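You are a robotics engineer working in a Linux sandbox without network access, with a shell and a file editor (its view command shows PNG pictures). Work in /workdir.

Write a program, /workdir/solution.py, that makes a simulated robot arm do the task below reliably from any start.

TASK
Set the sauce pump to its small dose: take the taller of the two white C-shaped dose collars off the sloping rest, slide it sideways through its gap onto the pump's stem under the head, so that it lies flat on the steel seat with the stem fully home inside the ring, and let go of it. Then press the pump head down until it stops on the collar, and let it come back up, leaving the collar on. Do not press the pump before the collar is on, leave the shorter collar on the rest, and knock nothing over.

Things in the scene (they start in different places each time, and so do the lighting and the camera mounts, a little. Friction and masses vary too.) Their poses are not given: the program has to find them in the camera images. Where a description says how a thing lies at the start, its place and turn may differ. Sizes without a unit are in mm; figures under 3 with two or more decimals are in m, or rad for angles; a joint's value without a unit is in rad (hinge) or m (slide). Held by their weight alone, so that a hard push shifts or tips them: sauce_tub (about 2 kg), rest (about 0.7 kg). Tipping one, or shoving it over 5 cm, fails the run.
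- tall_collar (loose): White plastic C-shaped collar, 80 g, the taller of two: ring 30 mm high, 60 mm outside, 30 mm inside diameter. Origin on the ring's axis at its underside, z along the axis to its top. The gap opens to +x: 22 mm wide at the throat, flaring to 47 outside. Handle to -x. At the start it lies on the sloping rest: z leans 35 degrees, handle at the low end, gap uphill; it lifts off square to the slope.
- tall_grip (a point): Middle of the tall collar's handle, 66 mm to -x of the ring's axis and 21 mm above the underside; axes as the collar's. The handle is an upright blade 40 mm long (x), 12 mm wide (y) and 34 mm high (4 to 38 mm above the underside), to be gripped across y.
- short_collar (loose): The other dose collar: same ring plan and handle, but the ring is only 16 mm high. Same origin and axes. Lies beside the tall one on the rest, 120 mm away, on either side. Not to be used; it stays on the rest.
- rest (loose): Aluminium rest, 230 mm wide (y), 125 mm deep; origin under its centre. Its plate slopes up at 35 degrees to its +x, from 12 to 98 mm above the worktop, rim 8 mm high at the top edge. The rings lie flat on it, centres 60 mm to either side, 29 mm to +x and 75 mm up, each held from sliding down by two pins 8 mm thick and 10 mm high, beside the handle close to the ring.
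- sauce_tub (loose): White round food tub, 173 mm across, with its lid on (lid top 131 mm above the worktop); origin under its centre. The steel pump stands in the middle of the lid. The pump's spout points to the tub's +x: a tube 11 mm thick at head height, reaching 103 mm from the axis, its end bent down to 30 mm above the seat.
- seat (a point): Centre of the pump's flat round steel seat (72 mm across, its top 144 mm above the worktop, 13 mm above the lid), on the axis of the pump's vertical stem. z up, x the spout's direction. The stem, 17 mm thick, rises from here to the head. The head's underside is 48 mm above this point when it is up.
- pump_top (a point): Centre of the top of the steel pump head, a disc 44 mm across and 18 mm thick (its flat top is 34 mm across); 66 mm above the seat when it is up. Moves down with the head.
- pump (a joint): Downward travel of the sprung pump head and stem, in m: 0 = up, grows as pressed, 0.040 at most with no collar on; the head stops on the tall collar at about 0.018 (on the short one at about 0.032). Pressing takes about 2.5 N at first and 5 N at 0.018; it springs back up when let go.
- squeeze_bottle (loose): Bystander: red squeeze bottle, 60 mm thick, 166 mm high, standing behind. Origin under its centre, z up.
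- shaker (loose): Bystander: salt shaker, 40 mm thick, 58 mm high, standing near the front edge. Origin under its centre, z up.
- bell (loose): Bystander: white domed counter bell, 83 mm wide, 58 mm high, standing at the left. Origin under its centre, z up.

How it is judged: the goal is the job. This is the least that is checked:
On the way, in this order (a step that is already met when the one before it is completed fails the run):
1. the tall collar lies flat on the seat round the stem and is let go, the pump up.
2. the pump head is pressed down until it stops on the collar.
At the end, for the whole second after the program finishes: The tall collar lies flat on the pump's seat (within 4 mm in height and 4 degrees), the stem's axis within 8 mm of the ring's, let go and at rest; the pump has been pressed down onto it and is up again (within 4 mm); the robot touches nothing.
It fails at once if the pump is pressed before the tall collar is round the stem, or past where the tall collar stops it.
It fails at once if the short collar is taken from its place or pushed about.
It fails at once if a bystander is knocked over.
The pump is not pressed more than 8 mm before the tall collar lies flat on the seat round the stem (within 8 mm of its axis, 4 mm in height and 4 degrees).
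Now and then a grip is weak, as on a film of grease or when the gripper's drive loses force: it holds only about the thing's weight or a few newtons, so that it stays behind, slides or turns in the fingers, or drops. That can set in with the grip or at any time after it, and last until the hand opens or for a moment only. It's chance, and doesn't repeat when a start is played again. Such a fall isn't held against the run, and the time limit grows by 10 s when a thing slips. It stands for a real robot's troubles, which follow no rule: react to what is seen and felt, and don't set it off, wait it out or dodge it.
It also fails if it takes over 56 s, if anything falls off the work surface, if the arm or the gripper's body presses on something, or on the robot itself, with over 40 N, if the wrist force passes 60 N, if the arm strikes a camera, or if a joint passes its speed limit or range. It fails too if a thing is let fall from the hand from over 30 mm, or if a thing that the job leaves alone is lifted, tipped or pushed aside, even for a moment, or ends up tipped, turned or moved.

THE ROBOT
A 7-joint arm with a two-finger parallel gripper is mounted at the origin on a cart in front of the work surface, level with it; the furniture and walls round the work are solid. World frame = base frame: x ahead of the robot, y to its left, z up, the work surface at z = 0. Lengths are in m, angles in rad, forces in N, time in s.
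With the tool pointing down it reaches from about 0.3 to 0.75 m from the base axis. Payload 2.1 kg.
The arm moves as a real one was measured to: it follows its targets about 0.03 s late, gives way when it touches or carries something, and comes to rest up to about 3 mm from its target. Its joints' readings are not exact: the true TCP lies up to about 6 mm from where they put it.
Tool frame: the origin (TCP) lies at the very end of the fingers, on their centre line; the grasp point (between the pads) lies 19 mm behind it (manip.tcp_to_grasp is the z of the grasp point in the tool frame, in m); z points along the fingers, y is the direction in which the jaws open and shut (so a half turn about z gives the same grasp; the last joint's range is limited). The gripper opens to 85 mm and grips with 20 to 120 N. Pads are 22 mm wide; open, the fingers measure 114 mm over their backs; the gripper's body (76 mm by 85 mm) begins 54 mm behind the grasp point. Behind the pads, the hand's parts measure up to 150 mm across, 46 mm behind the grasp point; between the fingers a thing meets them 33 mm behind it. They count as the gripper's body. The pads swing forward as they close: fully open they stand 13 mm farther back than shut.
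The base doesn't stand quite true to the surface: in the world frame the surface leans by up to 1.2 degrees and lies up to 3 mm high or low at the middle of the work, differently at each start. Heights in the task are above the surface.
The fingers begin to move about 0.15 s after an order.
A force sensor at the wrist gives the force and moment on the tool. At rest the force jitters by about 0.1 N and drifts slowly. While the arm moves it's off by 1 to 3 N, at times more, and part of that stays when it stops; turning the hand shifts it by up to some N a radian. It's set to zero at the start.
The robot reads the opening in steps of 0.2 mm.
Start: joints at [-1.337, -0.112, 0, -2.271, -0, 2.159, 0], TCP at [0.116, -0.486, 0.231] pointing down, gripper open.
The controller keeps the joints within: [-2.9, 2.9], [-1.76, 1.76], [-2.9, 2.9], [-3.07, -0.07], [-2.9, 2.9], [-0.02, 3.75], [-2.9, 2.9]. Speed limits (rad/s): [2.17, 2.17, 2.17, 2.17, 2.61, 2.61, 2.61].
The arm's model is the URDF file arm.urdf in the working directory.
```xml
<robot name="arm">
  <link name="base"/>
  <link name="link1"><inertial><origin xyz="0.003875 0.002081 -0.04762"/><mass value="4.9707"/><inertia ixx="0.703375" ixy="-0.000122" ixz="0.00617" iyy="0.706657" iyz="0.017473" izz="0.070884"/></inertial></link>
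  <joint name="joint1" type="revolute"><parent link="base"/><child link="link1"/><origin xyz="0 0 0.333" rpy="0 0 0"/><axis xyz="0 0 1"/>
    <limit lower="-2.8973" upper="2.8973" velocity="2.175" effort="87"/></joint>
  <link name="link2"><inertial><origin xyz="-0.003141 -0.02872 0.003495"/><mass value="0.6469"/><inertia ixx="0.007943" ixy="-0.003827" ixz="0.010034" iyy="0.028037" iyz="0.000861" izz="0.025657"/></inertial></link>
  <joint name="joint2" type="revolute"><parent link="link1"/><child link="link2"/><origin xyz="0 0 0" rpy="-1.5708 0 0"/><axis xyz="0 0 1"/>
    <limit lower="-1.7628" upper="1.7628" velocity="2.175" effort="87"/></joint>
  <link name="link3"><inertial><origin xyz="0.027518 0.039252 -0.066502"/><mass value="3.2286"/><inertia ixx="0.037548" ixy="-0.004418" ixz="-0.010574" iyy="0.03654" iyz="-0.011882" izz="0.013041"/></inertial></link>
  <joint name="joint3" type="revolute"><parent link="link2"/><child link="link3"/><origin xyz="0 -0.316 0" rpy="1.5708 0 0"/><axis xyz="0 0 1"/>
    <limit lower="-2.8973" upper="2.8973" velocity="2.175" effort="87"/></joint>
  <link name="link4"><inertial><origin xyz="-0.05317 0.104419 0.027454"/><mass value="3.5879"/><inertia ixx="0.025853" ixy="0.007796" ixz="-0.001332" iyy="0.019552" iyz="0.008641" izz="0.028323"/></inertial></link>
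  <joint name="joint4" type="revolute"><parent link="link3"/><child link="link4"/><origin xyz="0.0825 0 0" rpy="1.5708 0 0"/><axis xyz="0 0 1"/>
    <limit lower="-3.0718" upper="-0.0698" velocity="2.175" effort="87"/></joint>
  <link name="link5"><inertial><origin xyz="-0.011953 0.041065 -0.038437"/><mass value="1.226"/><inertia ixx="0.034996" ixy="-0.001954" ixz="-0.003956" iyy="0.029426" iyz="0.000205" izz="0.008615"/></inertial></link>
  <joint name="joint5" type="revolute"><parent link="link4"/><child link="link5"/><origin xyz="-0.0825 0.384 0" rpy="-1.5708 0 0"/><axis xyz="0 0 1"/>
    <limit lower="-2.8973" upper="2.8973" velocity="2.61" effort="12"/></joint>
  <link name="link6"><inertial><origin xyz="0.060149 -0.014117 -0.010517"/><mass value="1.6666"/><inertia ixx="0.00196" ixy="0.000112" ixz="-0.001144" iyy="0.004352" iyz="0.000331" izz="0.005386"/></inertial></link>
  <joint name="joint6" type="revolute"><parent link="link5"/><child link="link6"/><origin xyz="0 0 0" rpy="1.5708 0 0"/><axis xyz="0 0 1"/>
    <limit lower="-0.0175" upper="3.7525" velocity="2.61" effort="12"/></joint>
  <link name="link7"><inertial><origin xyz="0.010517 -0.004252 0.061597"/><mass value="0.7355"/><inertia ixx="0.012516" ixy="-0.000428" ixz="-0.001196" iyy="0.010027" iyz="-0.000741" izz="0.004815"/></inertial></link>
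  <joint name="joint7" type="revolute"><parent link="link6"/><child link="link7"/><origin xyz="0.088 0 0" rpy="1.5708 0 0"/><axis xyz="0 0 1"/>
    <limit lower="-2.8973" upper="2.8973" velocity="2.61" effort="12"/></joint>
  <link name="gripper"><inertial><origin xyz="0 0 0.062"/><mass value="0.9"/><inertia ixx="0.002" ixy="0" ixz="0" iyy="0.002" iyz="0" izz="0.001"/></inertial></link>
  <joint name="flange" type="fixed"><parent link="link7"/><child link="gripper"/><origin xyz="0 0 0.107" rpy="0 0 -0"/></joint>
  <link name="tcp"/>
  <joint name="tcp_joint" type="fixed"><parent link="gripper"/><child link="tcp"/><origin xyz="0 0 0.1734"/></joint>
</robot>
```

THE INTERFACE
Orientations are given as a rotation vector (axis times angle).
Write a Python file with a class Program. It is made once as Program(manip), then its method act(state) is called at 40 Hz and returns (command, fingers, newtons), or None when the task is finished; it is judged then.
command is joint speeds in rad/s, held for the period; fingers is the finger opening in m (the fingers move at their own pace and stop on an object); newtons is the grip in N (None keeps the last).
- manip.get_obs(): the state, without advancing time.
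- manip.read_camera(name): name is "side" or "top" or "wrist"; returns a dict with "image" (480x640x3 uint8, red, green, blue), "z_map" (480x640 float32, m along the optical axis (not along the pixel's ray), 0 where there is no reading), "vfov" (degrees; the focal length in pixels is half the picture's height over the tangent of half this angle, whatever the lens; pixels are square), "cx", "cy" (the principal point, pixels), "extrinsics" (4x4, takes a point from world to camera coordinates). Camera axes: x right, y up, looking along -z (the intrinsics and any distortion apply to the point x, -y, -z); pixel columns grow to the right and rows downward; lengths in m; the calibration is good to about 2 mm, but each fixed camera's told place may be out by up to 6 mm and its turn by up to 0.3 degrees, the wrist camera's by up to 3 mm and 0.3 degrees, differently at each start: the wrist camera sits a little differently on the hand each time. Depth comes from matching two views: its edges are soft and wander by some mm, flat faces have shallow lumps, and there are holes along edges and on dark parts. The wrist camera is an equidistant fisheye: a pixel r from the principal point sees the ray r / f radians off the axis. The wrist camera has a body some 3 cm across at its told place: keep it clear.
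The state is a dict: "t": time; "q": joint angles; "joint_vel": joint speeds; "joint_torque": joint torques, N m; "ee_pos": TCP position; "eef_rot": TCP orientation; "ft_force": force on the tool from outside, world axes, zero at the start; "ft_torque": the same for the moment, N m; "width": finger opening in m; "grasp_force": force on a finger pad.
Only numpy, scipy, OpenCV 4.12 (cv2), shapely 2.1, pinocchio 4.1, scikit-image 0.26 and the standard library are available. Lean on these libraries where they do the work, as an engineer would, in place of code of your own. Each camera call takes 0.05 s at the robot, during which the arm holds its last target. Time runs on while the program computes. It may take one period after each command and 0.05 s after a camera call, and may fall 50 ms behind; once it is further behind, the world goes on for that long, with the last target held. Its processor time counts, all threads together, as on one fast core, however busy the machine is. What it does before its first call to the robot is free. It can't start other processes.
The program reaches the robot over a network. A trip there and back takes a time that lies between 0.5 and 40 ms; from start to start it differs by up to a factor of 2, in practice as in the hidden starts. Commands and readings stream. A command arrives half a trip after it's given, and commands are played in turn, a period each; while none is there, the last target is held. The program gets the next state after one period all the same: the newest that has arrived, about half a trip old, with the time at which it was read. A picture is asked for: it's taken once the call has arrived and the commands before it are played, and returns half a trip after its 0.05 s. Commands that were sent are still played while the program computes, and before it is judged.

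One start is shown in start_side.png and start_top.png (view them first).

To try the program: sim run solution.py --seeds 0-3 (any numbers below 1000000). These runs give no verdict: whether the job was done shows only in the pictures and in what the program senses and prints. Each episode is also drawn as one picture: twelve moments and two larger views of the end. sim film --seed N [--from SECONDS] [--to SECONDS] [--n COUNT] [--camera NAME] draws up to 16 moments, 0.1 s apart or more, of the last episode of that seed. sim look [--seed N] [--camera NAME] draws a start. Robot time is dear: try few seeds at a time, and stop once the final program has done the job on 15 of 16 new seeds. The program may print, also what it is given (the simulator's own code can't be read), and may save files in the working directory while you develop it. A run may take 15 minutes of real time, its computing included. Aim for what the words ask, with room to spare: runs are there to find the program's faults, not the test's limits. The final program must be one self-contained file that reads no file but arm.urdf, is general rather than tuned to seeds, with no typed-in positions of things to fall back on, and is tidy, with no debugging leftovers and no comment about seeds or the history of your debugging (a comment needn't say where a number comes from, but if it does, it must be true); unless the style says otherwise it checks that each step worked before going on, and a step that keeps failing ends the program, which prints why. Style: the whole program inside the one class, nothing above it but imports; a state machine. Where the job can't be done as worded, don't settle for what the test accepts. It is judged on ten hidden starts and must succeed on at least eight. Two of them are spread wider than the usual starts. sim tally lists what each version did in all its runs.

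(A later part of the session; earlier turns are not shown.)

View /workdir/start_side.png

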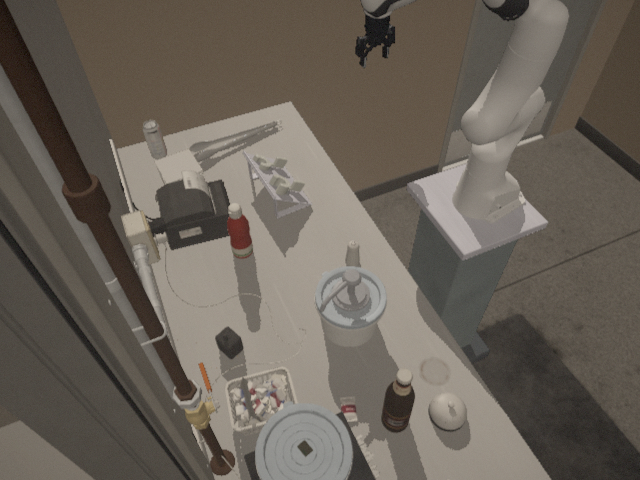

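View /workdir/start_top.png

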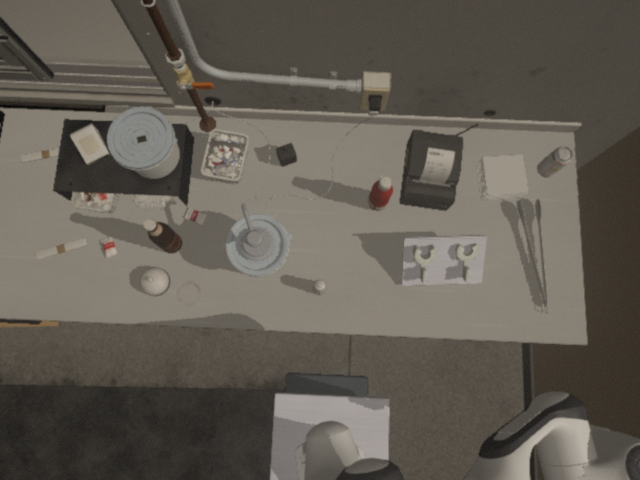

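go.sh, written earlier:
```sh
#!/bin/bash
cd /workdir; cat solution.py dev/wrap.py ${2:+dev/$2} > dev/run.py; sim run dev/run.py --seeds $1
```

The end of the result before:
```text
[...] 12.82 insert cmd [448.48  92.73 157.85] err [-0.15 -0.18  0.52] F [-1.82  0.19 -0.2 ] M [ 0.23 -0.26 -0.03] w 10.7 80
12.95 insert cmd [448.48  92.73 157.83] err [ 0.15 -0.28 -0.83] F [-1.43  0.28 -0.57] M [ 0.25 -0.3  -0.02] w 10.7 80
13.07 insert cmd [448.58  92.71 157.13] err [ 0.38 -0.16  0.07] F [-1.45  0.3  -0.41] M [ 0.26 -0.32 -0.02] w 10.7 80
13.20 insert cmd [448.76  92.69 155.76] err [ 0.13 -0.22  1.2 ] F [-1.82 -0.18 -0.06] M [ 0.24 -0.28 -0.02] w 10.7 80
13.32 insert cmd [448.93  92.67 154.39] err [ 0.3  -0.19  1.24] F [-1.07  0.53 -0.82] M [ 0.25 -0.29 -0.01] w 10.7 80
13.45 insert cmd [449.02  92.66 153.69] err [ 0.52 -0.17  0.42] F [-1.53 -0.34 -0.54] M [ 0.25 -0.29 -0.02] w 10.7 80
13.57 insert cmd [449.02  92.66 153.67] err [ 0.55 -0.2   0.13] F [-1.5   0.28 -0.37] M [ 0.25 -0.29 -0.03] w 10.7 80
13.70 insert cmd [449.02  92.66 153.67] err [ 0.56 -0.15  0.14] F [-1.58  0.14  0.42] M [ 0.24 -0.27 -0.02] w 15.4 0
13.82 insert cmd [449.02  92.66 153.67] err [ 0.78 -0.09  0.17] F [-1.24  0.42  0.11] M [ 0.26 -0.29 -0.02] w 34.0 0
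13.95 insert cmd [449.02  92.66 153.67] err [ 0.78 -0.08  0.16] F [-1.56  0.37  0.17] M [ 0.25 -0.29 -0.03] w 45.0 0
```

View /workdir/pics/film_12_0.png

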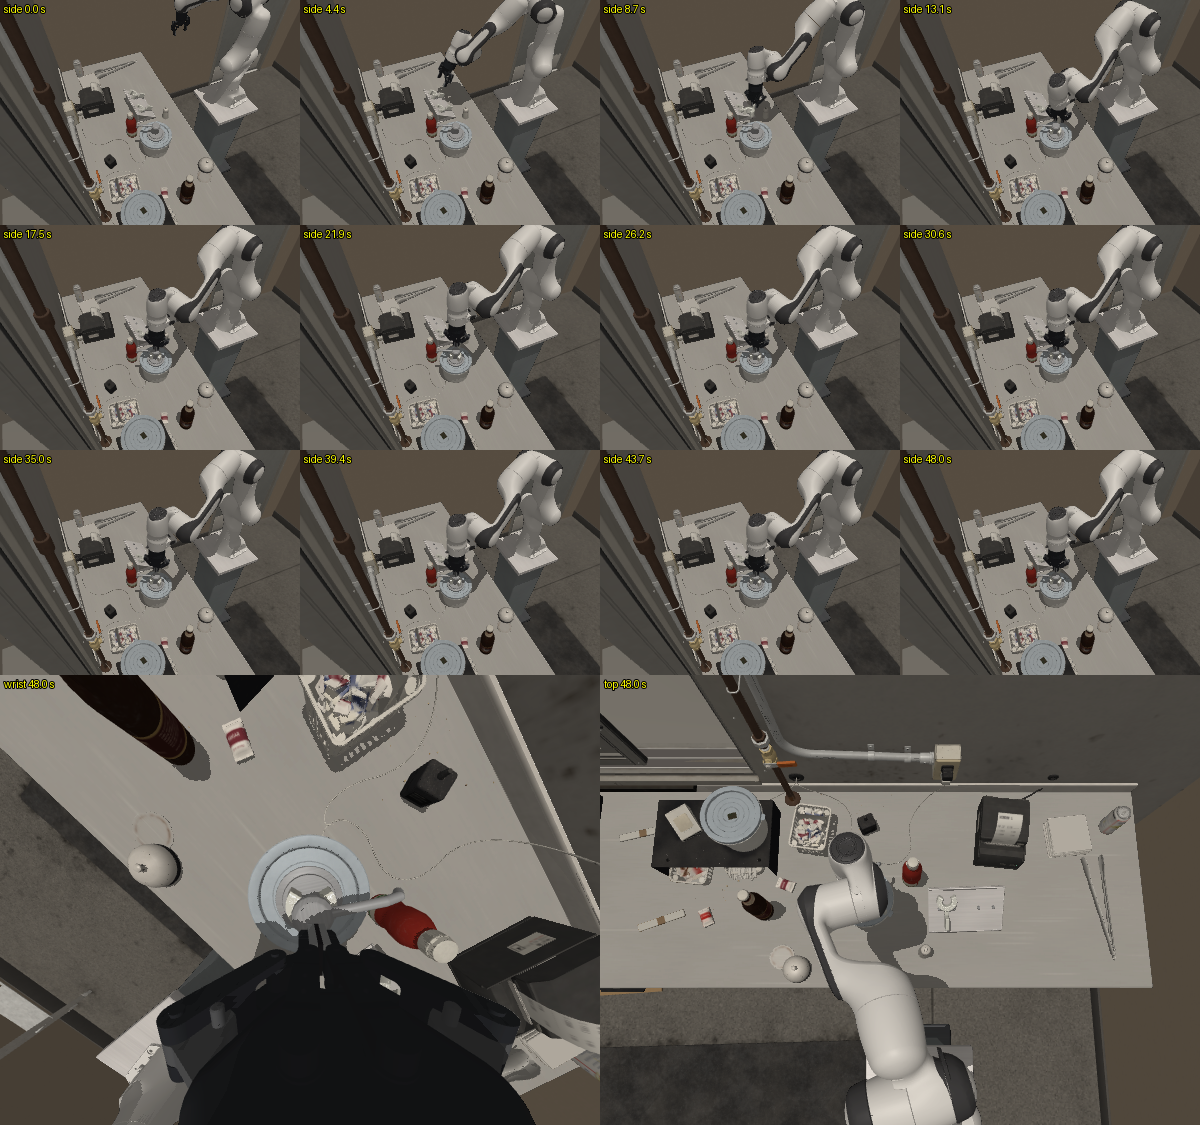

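```bash
cd /workdir; PYTHONPATH=dev python3 - <<'E'
from ed import Ed
e=Ed('solution.py')
e.rep('''        while self.state:
''','''        if self.held is not None and self.holding():
            self.collar = self.tool() @ self.held
        while self.state:
''')
e.between("    def state_grasp","    def state_carry",'''    def state_grasp(self):
        """Look at the collar from just above, come down and shut the fingers on its handle."""
        leans = self.leans()
        grasps = [self.grasp_pose(self.collar, lean) for lean in leans]
        self.fingers, self.newtons = self.OPEN, self.GRIP_FORCE
        chosen = yield from self.travel(*[[self.raised(grasp, 0.07), grasp, *self.lift_from(grasp)] for grasp in grasps])
        view = yield from self.steady_look()
        collar = self.fit_collar(view, [self.collar], hidden=0.7)
        if collar is None:
            self.report("the collar is not where it was")
            return "search"
        self.collar = collar
        grasp = self.grasp_pose(collar, leans[chosen])
        self.fingers = self.AJAR
        free = yield from self.move([self.raised(grasp, 0.035), grasp], 0.12, limit=12)
        if free:
            yield from self.settle(grasp)
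            yield from self.set_fingers(self.SHUT)
        if not free or not self.holding():
            self.report("missed the handle")
            yield from self.let_go()
            return "search"
        self.held = np.linalg.inv(self.tool()) @ collar
        return "back_off" if self.by_stem() else "lift"

    def state_lift(self):
        """Lift the collar square off what it lies on, then straight up."""
        yield from self.move(self.lift_from(self.fk(self.target)), 0.1, limit=20)
        view = yield from self.steady_look()
        return self.check_hold(view) or "carry"

''')
e.between("    def state_back_off","    def state_inspect",'''    def state_back_off(self):
        """Draw the collar out from under the pump's head for another try."""
        offset = self.collar[:3, 3] - self.site()[:3, 3]
        away = offset if np.hypot(*offset[:2]) > 0.025 else -self.collar[:3, 0]
        away = np.array([*away[:2], 0]) / np.hypot(*away[:2])
        here, out = self.fk(self.target), offset @ away
        yield from self.move([self.raised(here, 0.004),
                              self.shifted(here, max(0.055 - out, 0.005) * away + (0, 0, 0.007)),
                              self.shifted(here, max(0.1 - out, 0.02) * away + (0, 0, 0.045))], 0.08, limit=10)
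        view = yield from self.steady_look()
        return self.check_hold(view) or "carry"

''')
e.rep('''            return "grasp"
        if not self.pressed''','''            return "grasp"
        if not self.pressed''')
e.between("    def state_press","    # ------------------------------------------------------------------ task geometry",'''    def state_press(self):
        """Push the head down with the shut fingertips until it stops, and let it rise."""
        def tips(height):
            return self.site() @ self.pose((0, 0, self.HEAD_TOP + height), np.pi, 0, np.pi)

        self.fingers, self.newtons = self.SHUT, self.GRIP_FORCE
        yield from self.move([tips(0.025)], 0.15, limit=15)
        yield from self.set_fingers(self.SHUT)
        yield from self.move([tips(0.007)], 0.05, limit=15)
        yield from self.settle(tips(0.007))
        stopped = yield from self.push_down(0.007 + self.STROKE + 0.007, 0.018, 13)
        yield from self.wait(0.3)
        stroke = self.into(tips(0), self.obs["ee_pos"])[2]
        self.pressed = stopped and abs(stroke - self.STROKE) < 0.006
        self.report(f"pressed {stroke * 1e3:.1f} mm, {'to a stop' if stopped else 'no stop felt'}")
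        yield from self.move([tips(0.006)], 0.05)
        yield from self.move([tips(0.030)], 0.15)
        self.fingers = self.OPEN
        return "inspect"

    def state_set_down(self):
        """Lay a collar that has turned in the fingers on a free spot, to take it anew.

        Its tips are put on the worktop and the hand draws back and down, so that it swings flat."""
        yield from self.move([self.raised(self.fk(self.target), 0.04)], 0.2, limit=20)
        yield from self.travel(*self.set_down_options())
        view = yield from self.steady_look()
        self.measure_hold(view)
        if not self.holding():
            return "search"
        self.newtons = self.LIGHT_FORCE
        gap = self.into(self.table, self.apply(self.collar, self.skin))[:, 2].min()
        yield from self.move([self.raised(self.fk(self.target), min(0.01 - gap, 0))], 0.1, limit=6)
        yield from self.wait(0.15)
        baseline = self.obs["ft_force"][2]
        yield from self.push_down(0.014, 0.03, 3)

        pivot = self.tool() @ (0, 0, self.manip.tcp_to_grasp, 1)
        ahead = np.cross(self.collar[:3, 1], (0, 0, 1))
        lever = self.collar @ (self.TIP, 0, 0, 1) - pivot
        length, behind = np.linalg.norm(lever), max(lever[:3] @ ahead, 0)
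        height, flat = self.into(self.table, pivot[:3])[2], self.into(self.collar, pivot[:3])[2]
        start, sunk = self.fk(self.target), 0.0
        for drawn in np.arange(0, self.DRAG, 0.05 * self.DT):
            swung = np.sqrt(max(length ** 2 - (behind + drawn) ** 2, flat ** 2))
            sunk += np.clip(0.012 * (8 + baseline - self.obs["ft_force"][2]), -0.03, 0.09) * self.DT
            sunk = min(sunk, max(height - swung, 0) + 0.003)
            yield self.step_to(self.shifted(start, -drawn * ahead - (0, 0, sunk)))
            if sunk > height - flat - 0.002:
                break
        yield from self.wait(0.15)
        yield from self.let_go()
        return "search"

    def state_search(self):
        """Look for a lost collar: where it was last seen, then about the rest and the tub."""
        self.held, self.fingers = None, self.OPEN
        yield from self.move([self.raised(self.fk(self.target), 0.03)], 0.2, limit=20)
        rest, tub = self.plate[:2, 3], self.seat[:2]
        for spot in (self.collar[:2, 3], (rest + tub) / 2, rest - (0.03, 0.12), tub + (0.1, 0.1), tub + (-0.1, 0.15)):
            if not (yield from self.travel(*self.views_of(spot), optional=True)) is None:
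                view = yield from self.steady_look()
                collar = self.find_stray(view)
                if collar is not None:
                    self.collar = collar
                    self.report(f"found the collar at {np.round(collar[:3, 3], 3)}, up {np.round(collar[2, :3], 2)}")
                    return "grasp" if abs(collar[2, 2]) > 0.6 else "tip_flat"
        raise RuntimeError("the collar is nowhere to be seen")

    def state_tip_flat(self):
        """Nudge a collar that has landed on edge over onto its underside."""
        top = self.skin[np.argmax(self.skin @ self.collar[2, :3])]
        top = self.apply(self.collar, np.array([top[0], top[1], 0]))
        over = -np.array([*self.collar[:2, 2], 0]) / np.hypot(*self.collar[:2, 2])
        hands = [self.pose(top - (0, 0, 0.012), np.arctan2(over[1], over[0]) + turn, 0, np.pi) for turn in (0, np.pi)]
        strokes = [[self.shifted(hand, along * over + (0, 0, up)) for along, up in
                    ((-0.06, 0.06), (-0.06, 0), (0.015, 0), (0.015, 0.06))] for hand in hands]
        self.fingers = self.SHUT
        chosen = yield from self.travel(*strokes)
        for pose in strokes[chosen][1:3]:
            if not (yield from self.move([pose], 0.08, limit=8)):
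                break
        yield from self.wait(0.2)
        return "search"

''')
e.between("    def grasp_pose","    def site(",'''    def grasp_pose(self, collar, lean=LEAN):
        """The tool pose that holds the handle, either way up, the wrist camera over the ring."""
        upright = lean > -np.pi / 2
        grip = self.pose(self.GRIP if upright else self.GRIP_INVERTED, 0, lean)
        return collar @ grip @ self.pose((0, 0, self.manip.tcp_to_grasp), np.pi * upright, 0, np.pi)

    def leans(self):
        """Leans of the hand to try for the collar as it lies, the best first."""
        if self.collar[2, 2] < 0:
            return np.radians([-135, -150, -170])
        nose_down = -np.arcsin(self.collar[2, 0])
        return np.minimum([self.LEAN, 0, -self.LEAN], np.radians(25) - nose_down)

    def lift_from(self, grasp):
        clear = self.shifted(grasp, 0.022 * self.collar[:3, 2] * np.sign(self.collar[2, 2]))
        return [clear, self.raised(clear, 0.05)]

    def by_stem(self):
        """Whether the ring reaches under the pump's head."""
        offset = self.misfit(self.collar)[0]
        return np.hypot(*offset[:2]) < 0.06 and offset[2] > -0.03

    def views_of(self, spot):
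        """Ways to hold the wrist camera high over a spot, those that turn the hand least first."""
        spot = spot * np.clip(np.linalg.norm(spot), 0.4, 0.66) / np.linalg.norm(spot)
        yaws = np.arctan2(spot[1], spot[0]) + np.radians([-140, -90, -45, 0, 45, 90, 140])
        views = [self.pose((*spot, 0), yaw, 0, np.pi) @ self.pose((0.02, 0, 0)) for yaw in yaws]
        views.sort(key=lambda view: -view[:3, 0] @ self.tool()[:3, 0])
        nearby = np.linalg.norm(np.indices(self.MAP_SHAPE).T * self.CELL + self.MAP_ORIGIN - spot, axis=2).T < 0.11
        height = np.clip(self.heights[nearby].max() + 0.05, 0.17, 0.3)
        return [[self.raised(view, height)] for view in views]

    def set_down_options(self):
        """Poses over free strips of the worktop, for laying the held collar down; the best first."""
        nose_down = -self.lean()
        pitch = nose_down - np.clip(nose_down - np.pi / 4, 0, np.pi / 4)
        hang = self.pose((0, 0, 0), 0, pitch)
        hang[2, 3] = 0.035 - self.apply(hang, self.skin)[:, 2].min()
        room = cv2.distanceTransform(self.bare.astype(np.uint8), cv2.DIST_L2, 5) * self.CELL
        x, y, yaw = np.mgrid[0.3:0.72:0.02, -0.5:0.5:0.02, -np.pi:np.pi:np.pi / 8].reshape(3, -1)
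        spots, ahead = np.c_[x, y], np.c_[np.cos(yaw), np.sin(yaw)]
        width = np.min([room[self.cells(spots - back * ahead)] for back in np.arange(-0.01, 0.17, 0.03)], axis=0)
        hand = np.linalg.norm(spots - 0.1 * ahead, axis=1)
        facing = np.cross(self.collar[:3, 1], (0, 0, 1))[:2]
        cost = (np.linalg.norm(spots - self.collar[:2, 3], axis=1) - 0.08 * ahead @ facing
                + 20 * (0.08 - width).clip(0) + 3 * (abs(hand - 0.52) - 0.1).clip(0))
        options = []
        for index in np.argsort(cost)[:200:5]:
            start = self.table @ self.pose((*spots[index], 0), yaw[index]) @ hang @ np.linalg.inv(self.held)
            end = self.shifted(start, (*(-0.09 * ahead[index]), 0))
            end[2, 3] = 0.025
            if width[index] > 0.04 and self.hand_clearance(end) > 0:
                options.append([start, end, self.shifted(end, (*((0.09 - self.DRAG) * ahead[index]), 0))])
        return options

''')
e.between("    def check_hold","    # ------------------------------------------------------------------ seeing",'''    def lean(self):
        """How far the hand leans towards the ring of the held collar."""
        return np.arctan2(-self.held[2, 0], -self.held[2, 2])

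    def measure_hold(self, view):
        """Update the collar's pose in the hand; False if it is not recognised there."""
        if not self.holding():
            return False
        tool = self.tool()
        collar = self.fit_collar(view, [tool @ self.held], hidden=0.4)
        if collar is None:
            pivot = self.pose((0, 0, self.manip.tcp_to_grasp))
            turned = [tool @ pivot @ self.pose((0, 0, 0), 0, turn) @ np.linalg.inv(pivot) @ self.held
                      for turn in np.radians(np.arange(-60, 121, 12))]
            collar = self.fit_collar(view, turned, hidden=0.8)
        if collar is not None:
            self.collar, self.held = collar, np.linalg.inv(tool) @ collar
            self.report(f"held: lean {np.degrees(self.lean()):.1f} tip {np.round(np.linalg.inv(self.held)[:3, 3] * 1e3, 1)}")
        return collar is not None

    def check_hold(self, view):
        """Measure the collar in the hand; name the state that deals with a slip, if any."""
        if not self.holding():
            self.report("the collar has left the hand")
            return "search"
        if self.measure_hold(view) and np.radians(-15) < self.lean() < self.LEAN + np.radians(6):
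            tips = self.into(self.held, np.zeros(3))
            if tips[0] < -0.055 and tips[2] > 0:
                return None
        self.report("the collar sits badly in the fingers")
        return "back_off" if self.state == "align" else "set_down"

''')
e.rep('''        self.skyline =''','''        self.bare = (cv2.dilate(heights, np.ones((3, 3))) > -0.012) & (cv2.medianBlur(self.heights, 3) < 0.012)
        self.skyline =''')
e.between("    def fit_collar","            if len(local) < 30",'''    def find_stray(self, view):
        """The collar's pose, whichever way up, among the points that nothing known accounts for."""
        points = view["points"]
        level, sloped = self.into(self.table, points), self.into(self.plate, points)
        pump = self.into(self.table @ self.pose(self.seat, self.spout), points)
        radius = np.hypot(*pump[:, :2].T)
        at_rest = (abs(sloped[:, 1]) < 0.14) & (sloped[:, 0] > -0.14) & (sloped[:, 0] + 0.7 * sloped[:, 2] < 0.08)
        on_rest = (sloped[:, 2] > 0.012) & (self.collar_distance(self.into(self.short, points)) > 0.008)
        spout = (pump[:, 0] > 0) & (abs(pump[:, 1]) < 0.012) & (pump[:, 2] > 0.025)
        on_tub = (pump[:, 2] > 0.004) & (pump[:, 2] < 0.09) & (self.head_distance(pump) > 0.006) & (radius > 0.013) & ~spout
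        new = np.select([radius < 0.11, at_rest], [on_tub, on_rest], level[:, 2] > self.skyline[self.cells(level)])
        new &= (level[:, 2] > 0.008) & (self.into(self.tool(), points)[:, 2] > 0.01)
        occupied = np.zeros(self.MAP_SHAPE, np.uint8)
        occupied[self.cells(level[new])] = 1
        labels = cv2.connectedComponents(cv2.dilate(occupied, np.ones((5, 5))))[1][self.cells(level)] * new
        sizes = np.bincount(labels)[1:]
        for label in np.argsort(-sizes)[:3]:
            if sizes[label] < 60:
                break
            cluster = points[labels == label + 1]
            ground = self.plate if np.mean(at_rest[labels == label + 1]) > 0.5 else self.table
            middle, guesses = cluster.mean(axis=0), []
            for pitch, roll in np.radians([(0, 0), (0, 180), (90, 0), (-15, 90), (-15, -90)]):
                for yaw in np.radians(range(0, 360, 45)):
                    guess = ground @ self.pose((0, 0, 0), yaw, pitch, roll)
                    side = self.skin[self.normals @ guess[:3, :3].T @ (view["camera"][:3, 3] - middle) > 0.05]
                    guess = self.shifted(guess, middle - self.apply(guess, side).mean(axis=0))
                    guesses.append(self.refine(cluster, guess, ((0.03, 150), (0.008, 150))))
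            guesses.sort(key=lambda guess: abs(self.collar_distance(self.into(guess, cluster[::5]))).clip(0, 0.004).mean())
            collar = self.fit_collar(view, guesses[:6], hidden=0.6)
            if collar is not None:
                return collar
        return None

    def fit_collar(self, view, guesses, hidden=0.5):
        """The tall collar's pose, refined from the best guess; None if the picture disagrees."""
        fits = [self.refine(view["points"], guess, ((0.01, 300), (0.004, 300), (0.002, 1000))) for guess in guesses]
        scores = [self.agreement(view, collar) for collar in fits]
        best = np.argmax([seen - 2 * missing for seen, missing in scores])
        seen, missing = scores[best]
        self.report(f"fit {seen:.2f} {missing:.2f}")
        return fits[best] if seen > 1 - hidden and missing < 0.06 else None

    def refine(self, points, collar, rounds):
        """Move a collar pose so that the points near it lie on its surface; rounds: (gate, point count)."""
        points = points[np.linalg.norm(self.into(collar, points) - (-0.03, 0, 0.02), axis=1) < 0.08]
        for gate, count in rounds:
            local = self.into(collar, points)
            rise = (local - (0, 0, self.RING_HEIGHT / 2)) @ collar[2, :3] if collar[2, 2] < 0.6 else local[:, 2] - 0.015
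            local = self.thin(local[(self.collar_distance(local) < gate) & (rise > -0.009)], count)
''')
e.between("    def clearance(self","    def arc(",'''    def height_over_map(self, points):
        points = self.into(self.table, points)
        return (points[:, 2] - self.skyline[self.cells(points)]).min()

    def hand_clearance(self, tool):
        """The least height of fingers, gripper body, camera and flange above what was mapped."""
        outline = ((0, 0.03, 0), (0, 0.055, -0.02), (0, 0.075, -0.06), (0.04, 0.04, -0.07), (-0.04, 0.04, -0.07),
                   (-0.08, 0.025, -0.125), (0.05, 0.05, -0.18), (-0.05, 0.05, -0.18))
        return self.height_over_map(self.apply(tool, np.vstack([np.multiply(outline, (1, side, 1)) for side in (-1, 0, 1)])))

    def clearance(self, q):
        """The same for the hand, the wrist and the held collar together."""
        tool = self.fk(q)
        points = self.data.oMi[6].translation + 0.035 * np.array([(0, 0, -2), (2, 0, -1), (-2, 0, -1), (0, 2, -1), (0, -2, -1)])
        if self.held is not None:
            points = np.vstack([points, self.apply(tool @ self.held, self.skin[::25])])
        return min(self.hand_clearance(tool), self.height_over_map(points))

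''')
e.rep('''        wanted = min(0.03, self.clearance(self.target), self.clearance(goal)) - 0.008
''','''        ramp = np.linspace(-0.008, 0.1, 25)
        wanted = np.minimum(self.clearance(self.target) + ramp, self.clearance(goal) + ramp[::-1]).clip(None, 0.022)
''')
e.rep("all(self.clearance(q) > wanted for q in path)","all(self.clearance(q) > room for q, room in zip(path, wanted))")
e.rep("def travel(self, *options):","def travel(self, *options, optional=False):")
e.rep('''        raise RuntimeError("no way to get there")
''','''        if not optional:
            raise RuntimeError("no way to get there")
        return None
''')
e.rep("if not (yield from self.travel(*self.views_of(spot), optional=True)) is None:","if (yield from self.travel(*self.views_of(spot), optional=True)) is not None:")
e.between("    def push(self","    def corrected",'''    def step_to(self, pose):
        q = self.ik(pose, self.target, relax=1, gain=0.05)
        if q is None:
            raise RuntimeError("a pose is out of reach")
        return self.command(q)

    def push_down(self, distance, speed, force):
        """Creep down, the tool going no farther than the distance; True once this force resists."""
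        up = self.table[:3, 2]
        start, origin, baseline = self.fk(self.target), self.obs["ee_pos"], self.obs["ft_force"]
        for gone in np.arange(0, distance + 0.02, speed * self.DT):
            if (self.obs["ft_force"] - baseline) @ up > force:
                return True
            if (origin - self.obs["ee_pos"]) @ up > distance:
                break
            yield self.step_to(self.shifted(start, -gone * up))
        return False

''')
e.rep("    GRIP_FORCE = 80\n","    GRIP_FORCE, LIGHT_FORCE = 80, 20\n")
e.rep("    LEAN =","    GRIP_INVERTED = (-0.066, 0.0, 0.015)\n    LEAN =")
e.rep("    SEAT_HEIGHT =","    TIP = 0.0186                    # the ring's tips, ahead of its axis\n    SEAT_HEIGHT =")
e.rep("    CELL = 0.004 ","    DRAG = 0.12                     # longest draw when a collar is laid down\n\n    CELL = 0.004 ")
e.rep("slides on\n\n    DRAG","slides on\n    DRAG")
e.rep('''        if self.held is not None:
            self.collar, self.held = self.tool() @ self.held, None
''','''        self.held = None
''')
e.save()
E
cd dev; python3 t1.py | grep -v head; python3 t2.py | grep -c FAIL; ./go.sh 2-7 | grep -v -e ' fit ' -e ' head '
```

```text
True 0.7855424880981445
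-0.000964099174320724
True [573.96 165.47 139.3 ] -0.47358672565053733 0.023506641387939453
True [574.24 165.26 139.73] -0.47358672565053733 0.017575979232788086
True [573.67 165.33 139.06] -0.47358672565053733 0.014703989028930664
True [573.92 165.54 139.08] -0.47358672565053733 0.015038728713989258
  2.7 s  fit 0.85 0.00
True 0.037967681884765625
  4.2 s  fit 0.91 0.00
[ 0.75  0.29 -0.18] [-0.    0.07  0.  ]
  5.6 s  fit 0.87 0.00
[-0.1   0.17 -0.06] [ 0.23 -0.09 -1.26]
  6.7 s  fit 0.86 0.00
[ 0.19  0.3  -0.15] [ 0.25 -0.02 -0.92]
  4.2 s  fit 0.21 0.66
None
True 1.2925231456756592
0.0020559418324873416
True [489.06 147.13 145.59] 0.46376593570443075 0.014364004135131836
True [489.43 146.79 145.63] 0.46376593570443075 0.011570215225219727
True [488.91 147.13 145.59] 0.46376593570443075 0.011562347412109375
True [488.86 147.26 145.74] 0.46376593570443075 0.011870622634887695
  2.8 s  fit 0.88 0.00
True 0.031939029693603516
  4.3 s  fit 0.88 0.01
[0.7  0.23 0.57] [0.46 0.09 0.43]
  5.7 s  fit 0.93 0.00
[-0.07  1.21  0.43] [ 0.09  0.04 -0.27]
  6.8 s  fit 0.94 0.00
[0.48 1.68 0.58] [ 0.18  0.08 -0.19]
  4.3 s  fit 0.48 0.36
None
0
seed 2: ran (23.55 s, 0.72 s of it while the program computed)
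  peaks (forces smoothed over 0.04 s; joint_speed as a share of its limit): {'wrist_N': 8.75, 'joint_speed': 0.7}
  printed:
      0.0 s  -> survey  w 85.4 gf 0
      0.0 s  -> view_pump  w 85.4 gf 0
      3.3 s  -> view_rest  w 85.0 gf 0
      4.8 s  -> grasp  w 85.0 gf 0
      7.4 s  -> lift  w 10.9 gf 79
      8.7 s  held: lean 9.9 tip [-71.1   0.7   8. ]
      8.7 s  -> carry  w 10.9 gf 79
     10.0 s  held: lean 10.0 tip [-71.1   0.6   8.2]
     10.0 s  -> align  w 10.9 gf 79
     11.2 s  held: lean 9.9 tip [-71.1  -0.    8.1]
     11.2 s  at the gap: offset [-30.2  -2.    6.5] mm, tilt 0.3 deg
     11.7 s  held: lean 10.0 tip [-71.1  -0.5   8.2]
     11.7 s  at the gap: offset [-30.1  -0.4   6.3] mm, tilt 0.0 deg
     11.7 s  -> insert  w 10.9 gf 79
     15.1 s  -> inspect  w 45.0 gf 0
     15.7 s  on the seat: offset [ 2.5 -0.8 -0.2] mm, tilt 0.4 deg
     15.7 s  -> press  w 85.0 gf 0
     20.2 s  pressed 17.9 mm, to a stop
     21.3 s  -> inspect  w 0.0 gf 0
     22.0 s  on the seat: offset [ 2.1 -1.3 -0.1] mm, tilt 0.1 deg
     22.0 s  done
     22.0 s  -> None  w 77.9 gf 0
    data/r60027.pkl
seed 3: ran (2.31 s, 0.86 s of it while the program computed)
  peaks (forces smoothed over 0.04 s; joint_speed as a share of its limit): {'wrist_N': 0.05, 'joint_speed': 0.0}
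  printed:
      0.0 s  -> survey  w 85.4 gf 0
      0.0 s  giving up: no way to get there in step 'view_pump'
      0.0 s  -> None  w 85.4 gf 0
    data/r77316.pkl
seed 4: ran (23.82 s, 0.83 s of it while the program computed)
  peaks (forces smoothed over 0.04 s; joint_speed as a share of its limit): {'wrist_N': 8.64, 'joint_speed': 0.72}
  printed:
      0.0 s  -> survey  w 85.4 gf 0
      0.0 s  -> view_pump  w 85.4 gf 0
      3.2 s  -> view_rest  w 85.0 gf 0
      5.0 s  -> grasp  w 85.0 gf 0
      7.6 s  -> lift  w 10.9 gf 78
      8.9 s  held: lean 9.8 tip [-70.8   0.1   8.2]
      8.9 s  -> carry  w 10.9 gf 78
     10.5 s  held: lean 9.8 tip [-71.   -0.7   8.2]
     10.5 s  -> align  w 10.9 gf 78
     11.7 s  held: lean 9.9 tip [-70.9  -0.5   8.3]
     11.7 s  at the gap: offset [-29.5  -1.8   7.3] mm, tilt 0.2 deg
     12.2 s  held: lean 9.8 tip [-70.9  -0.7   8.2]
     12.2 s  at the gap: offset [-30.2  -0.5   6.6] mm, tilt 0.1 deg
     12.2 s  -> insert  w 10.9 gf 78
     15.6 s  -> inspect  w 45.0 gf 0
     16.2 s  on the seat: offset [ 1.6 -0.8  0.1] mm, tilt 0.3 deg
     16.2 s  -> press  w 85.0 gf 0
     20.5 s  pressed 16.2 mm, to a stop
     21.6 s  -> inspect  w 0.0 gf 0
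     22.3 s  on the seat: offset [2.  0.5 0.1] mm, tilt 0.1 deg
     22.3 s  done
     22.3 s  -> None  w 74.5 gf 0
    data/r676.pkl
seed 5: ran (22.71 s, 0.75 s of it while the program computed)
  peaks (forces smoothed over 0.04 s; joint_speed as a share of its limit): {'wrist_N': 15.1, 'joint_speed': 0.76}
  printed:
      0.0 s  -> survey  w 85.4 gf 0
      0.0 s  -> view_pump  w 85.4 gf 0
      3.0 s  -> view_rest  w 85.0 gf 0
      4.2 s  -> grasp  w 85.0 gf 0
      6.9 s  -> lift  w 10.9 gf 78
      8.2 s  held: lean 9.9 tip [-71.    0.6   8. ]
      8.2 s  -> carry  w 10.9 gf 78
      9.5 s  held: lean 10.0 tip [-71.1   0.6   8.2]
      9.5 s  -> align  w 10.9 gf 78
     10.7 s  held: lean 10.0 tip [-71.1  -0.7   8.2]
     10.7 s  at the gap: offset [-30.4  -1.1   7.6] mm, tilt 0.2 deg
     10.7 s  -> insert  w 10.9 gf 78
     14.1 s  -> inspect  w 45.0 gf 0
     14.7 s  on the seat: offset [ 2.8  0.5 -0.2] mm, tilt 0.2 deg
     14.7 s  -> press  w 85.0 gf 0
     19.3 s  pressed 16.8 mm, to a stop
     20.5 s  -> inspect  w 0.0 gf 0
     21.2 s  on the seat: offset [ 2.3  0.4 -0.2] mm, tilt 0.5 deg
     21.2 s  done
     21.2 s  -> None  w 77.9 gf 0
    data/r46961.pkl
seed 6: ran (24.02 s, 1.16 s of it while the program computed)
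  peaks (forces smoothed over 0.04 s; joint_speed as a share of its limit): {'wrist_N': 8.3, 'joint_speed': 0.67}
  printed:
      0.0 s  -> survey  w 85.4 gf 0
      0.0 s  -> view_pump  w 85.4 gf 0
      3.8 s  -> view_rest  w 85.0 gf 0
      5.2 s  -> grasp  w 85.0 gf 0
      7.8 s  -> lift  w 10.7 gf 79
      9.1 s  held: lean 9.9 tip [-71.3  -0.1   8.2]
      9.1 s  -> carry  w 10.7 gf 79
     10.5 s  held: lean 9.9 tip [-71.4  -1.    8.2]
     10.5 s  -> align  w 10.7 gf 79
     11.7 s  held: lean 9.9 tip [-71.3  -0.8   8.3]
     11.7 s  at the gap: offset [-30.4  -1.3   6.8] mm, tilt 0.1 deg
     12.1 s  held: lean 9.9 tip [-71.3  -0.8   8.3]
     12.1 s  at the gap: offset [-30.1  -0.2   6.4] mm, tilt 0.2 deg
     12.1 s  -> insert  w 10.7 gf 79
     15.6 s  -> inspect  w 45.0 gf 0
     16.2 s  on the seat: offset [ 2.4  0.6 -0.1] mm, tilt 0.2 deg
     16.2 s  -> press  w 85.0 gf 0
     20.8 s  pressed 20.2 mm, to a stop
     22.0 s  -> inspect  w 0.0 gf 0
     22.7 s  on the seat: offset [ 1.9 -0.2 -0.2] mm, tilt 0.5 deg
     22.7 s  done
     22.7 s  -> None  w 77.9 gf 0
    data/r33926.pkl
seed 7: ran (22.48 s, 0.37 s of it while the program computed)
  peaks (forces smoothed over 0.04 s; joint_speed as a share of its limit): {'wrist_N': 8.51, 'joint_speed': 0.75}
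  printed:
      0.0 s  -> survey  w 85.4 gf 0
      0.0 s  -> view_pump  w 85.4 gf 0
      2.8 s  -> view_rest  w 85.0 gf 0
      3.9 s  -> grasp  w 85.0 gf 0
      6.5 s  -> lift  w 10.7 gf 80
      7.9 s  held: lean 9.8 tip [-71.2  -0.4   8.1]
      7.9 s  -> carry  w 10.7 gf 80
      9.1 s  held: lean 9.9 tip [-71.3  -0.3   8.2]
      9.1 s  -> align  w 10.7 gf 80
     10.3 s  held: lean 9.8 tip [-71.3  -0.1   8.1]
     10.3 s  at the gap: offset [-30.1  -1.9   6.6] mm, tilt 0.1 deg
     10.8 s  held: lean 9.9 tip [-71.2  -0.5   8.1]
     10.8 s  at the gap: offset [-30.   -0.4   6.3] mm, tilt 0.1 deg
     10.8 s  -> insert  w 10.7 gf 80
     14.1 s  -> inspect  w 45.0 gf 0
     14.8 s  on the seat: offset [ 2.2  0.5 -0.1] mm, tilt 0.5 deg
     14.8 s  -> press  w 85.0 gf 0
     19.2 s  pressed 18.4 mm, to a stop
     20.4 s  -> inspect  w 0.0 gf 0
     21.1 s  on the seat: offset [ 2.2  1.  -0.1] mm, tilt 0.4 deg
     21.1 s  done
     21.1 s  -> None  w 81.2 gf 0
    data/r45957.pkl
seed 2 drawn, picture: /workdir/pics/film_18_2.png
seed 3 drawn, picture: /workdir/pics/film_18_3.png
seed 4 drawn, picture: /workdir/pics/film_18_4.png
seed 5 drawn, picture: /workdir/pics/film_18_5.png
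seed 6 drawn, picture: /workdir/pics/film_18_6.png
seed 7 drawn, picture: /workdir/pics/film_18_7.png
6 run
```

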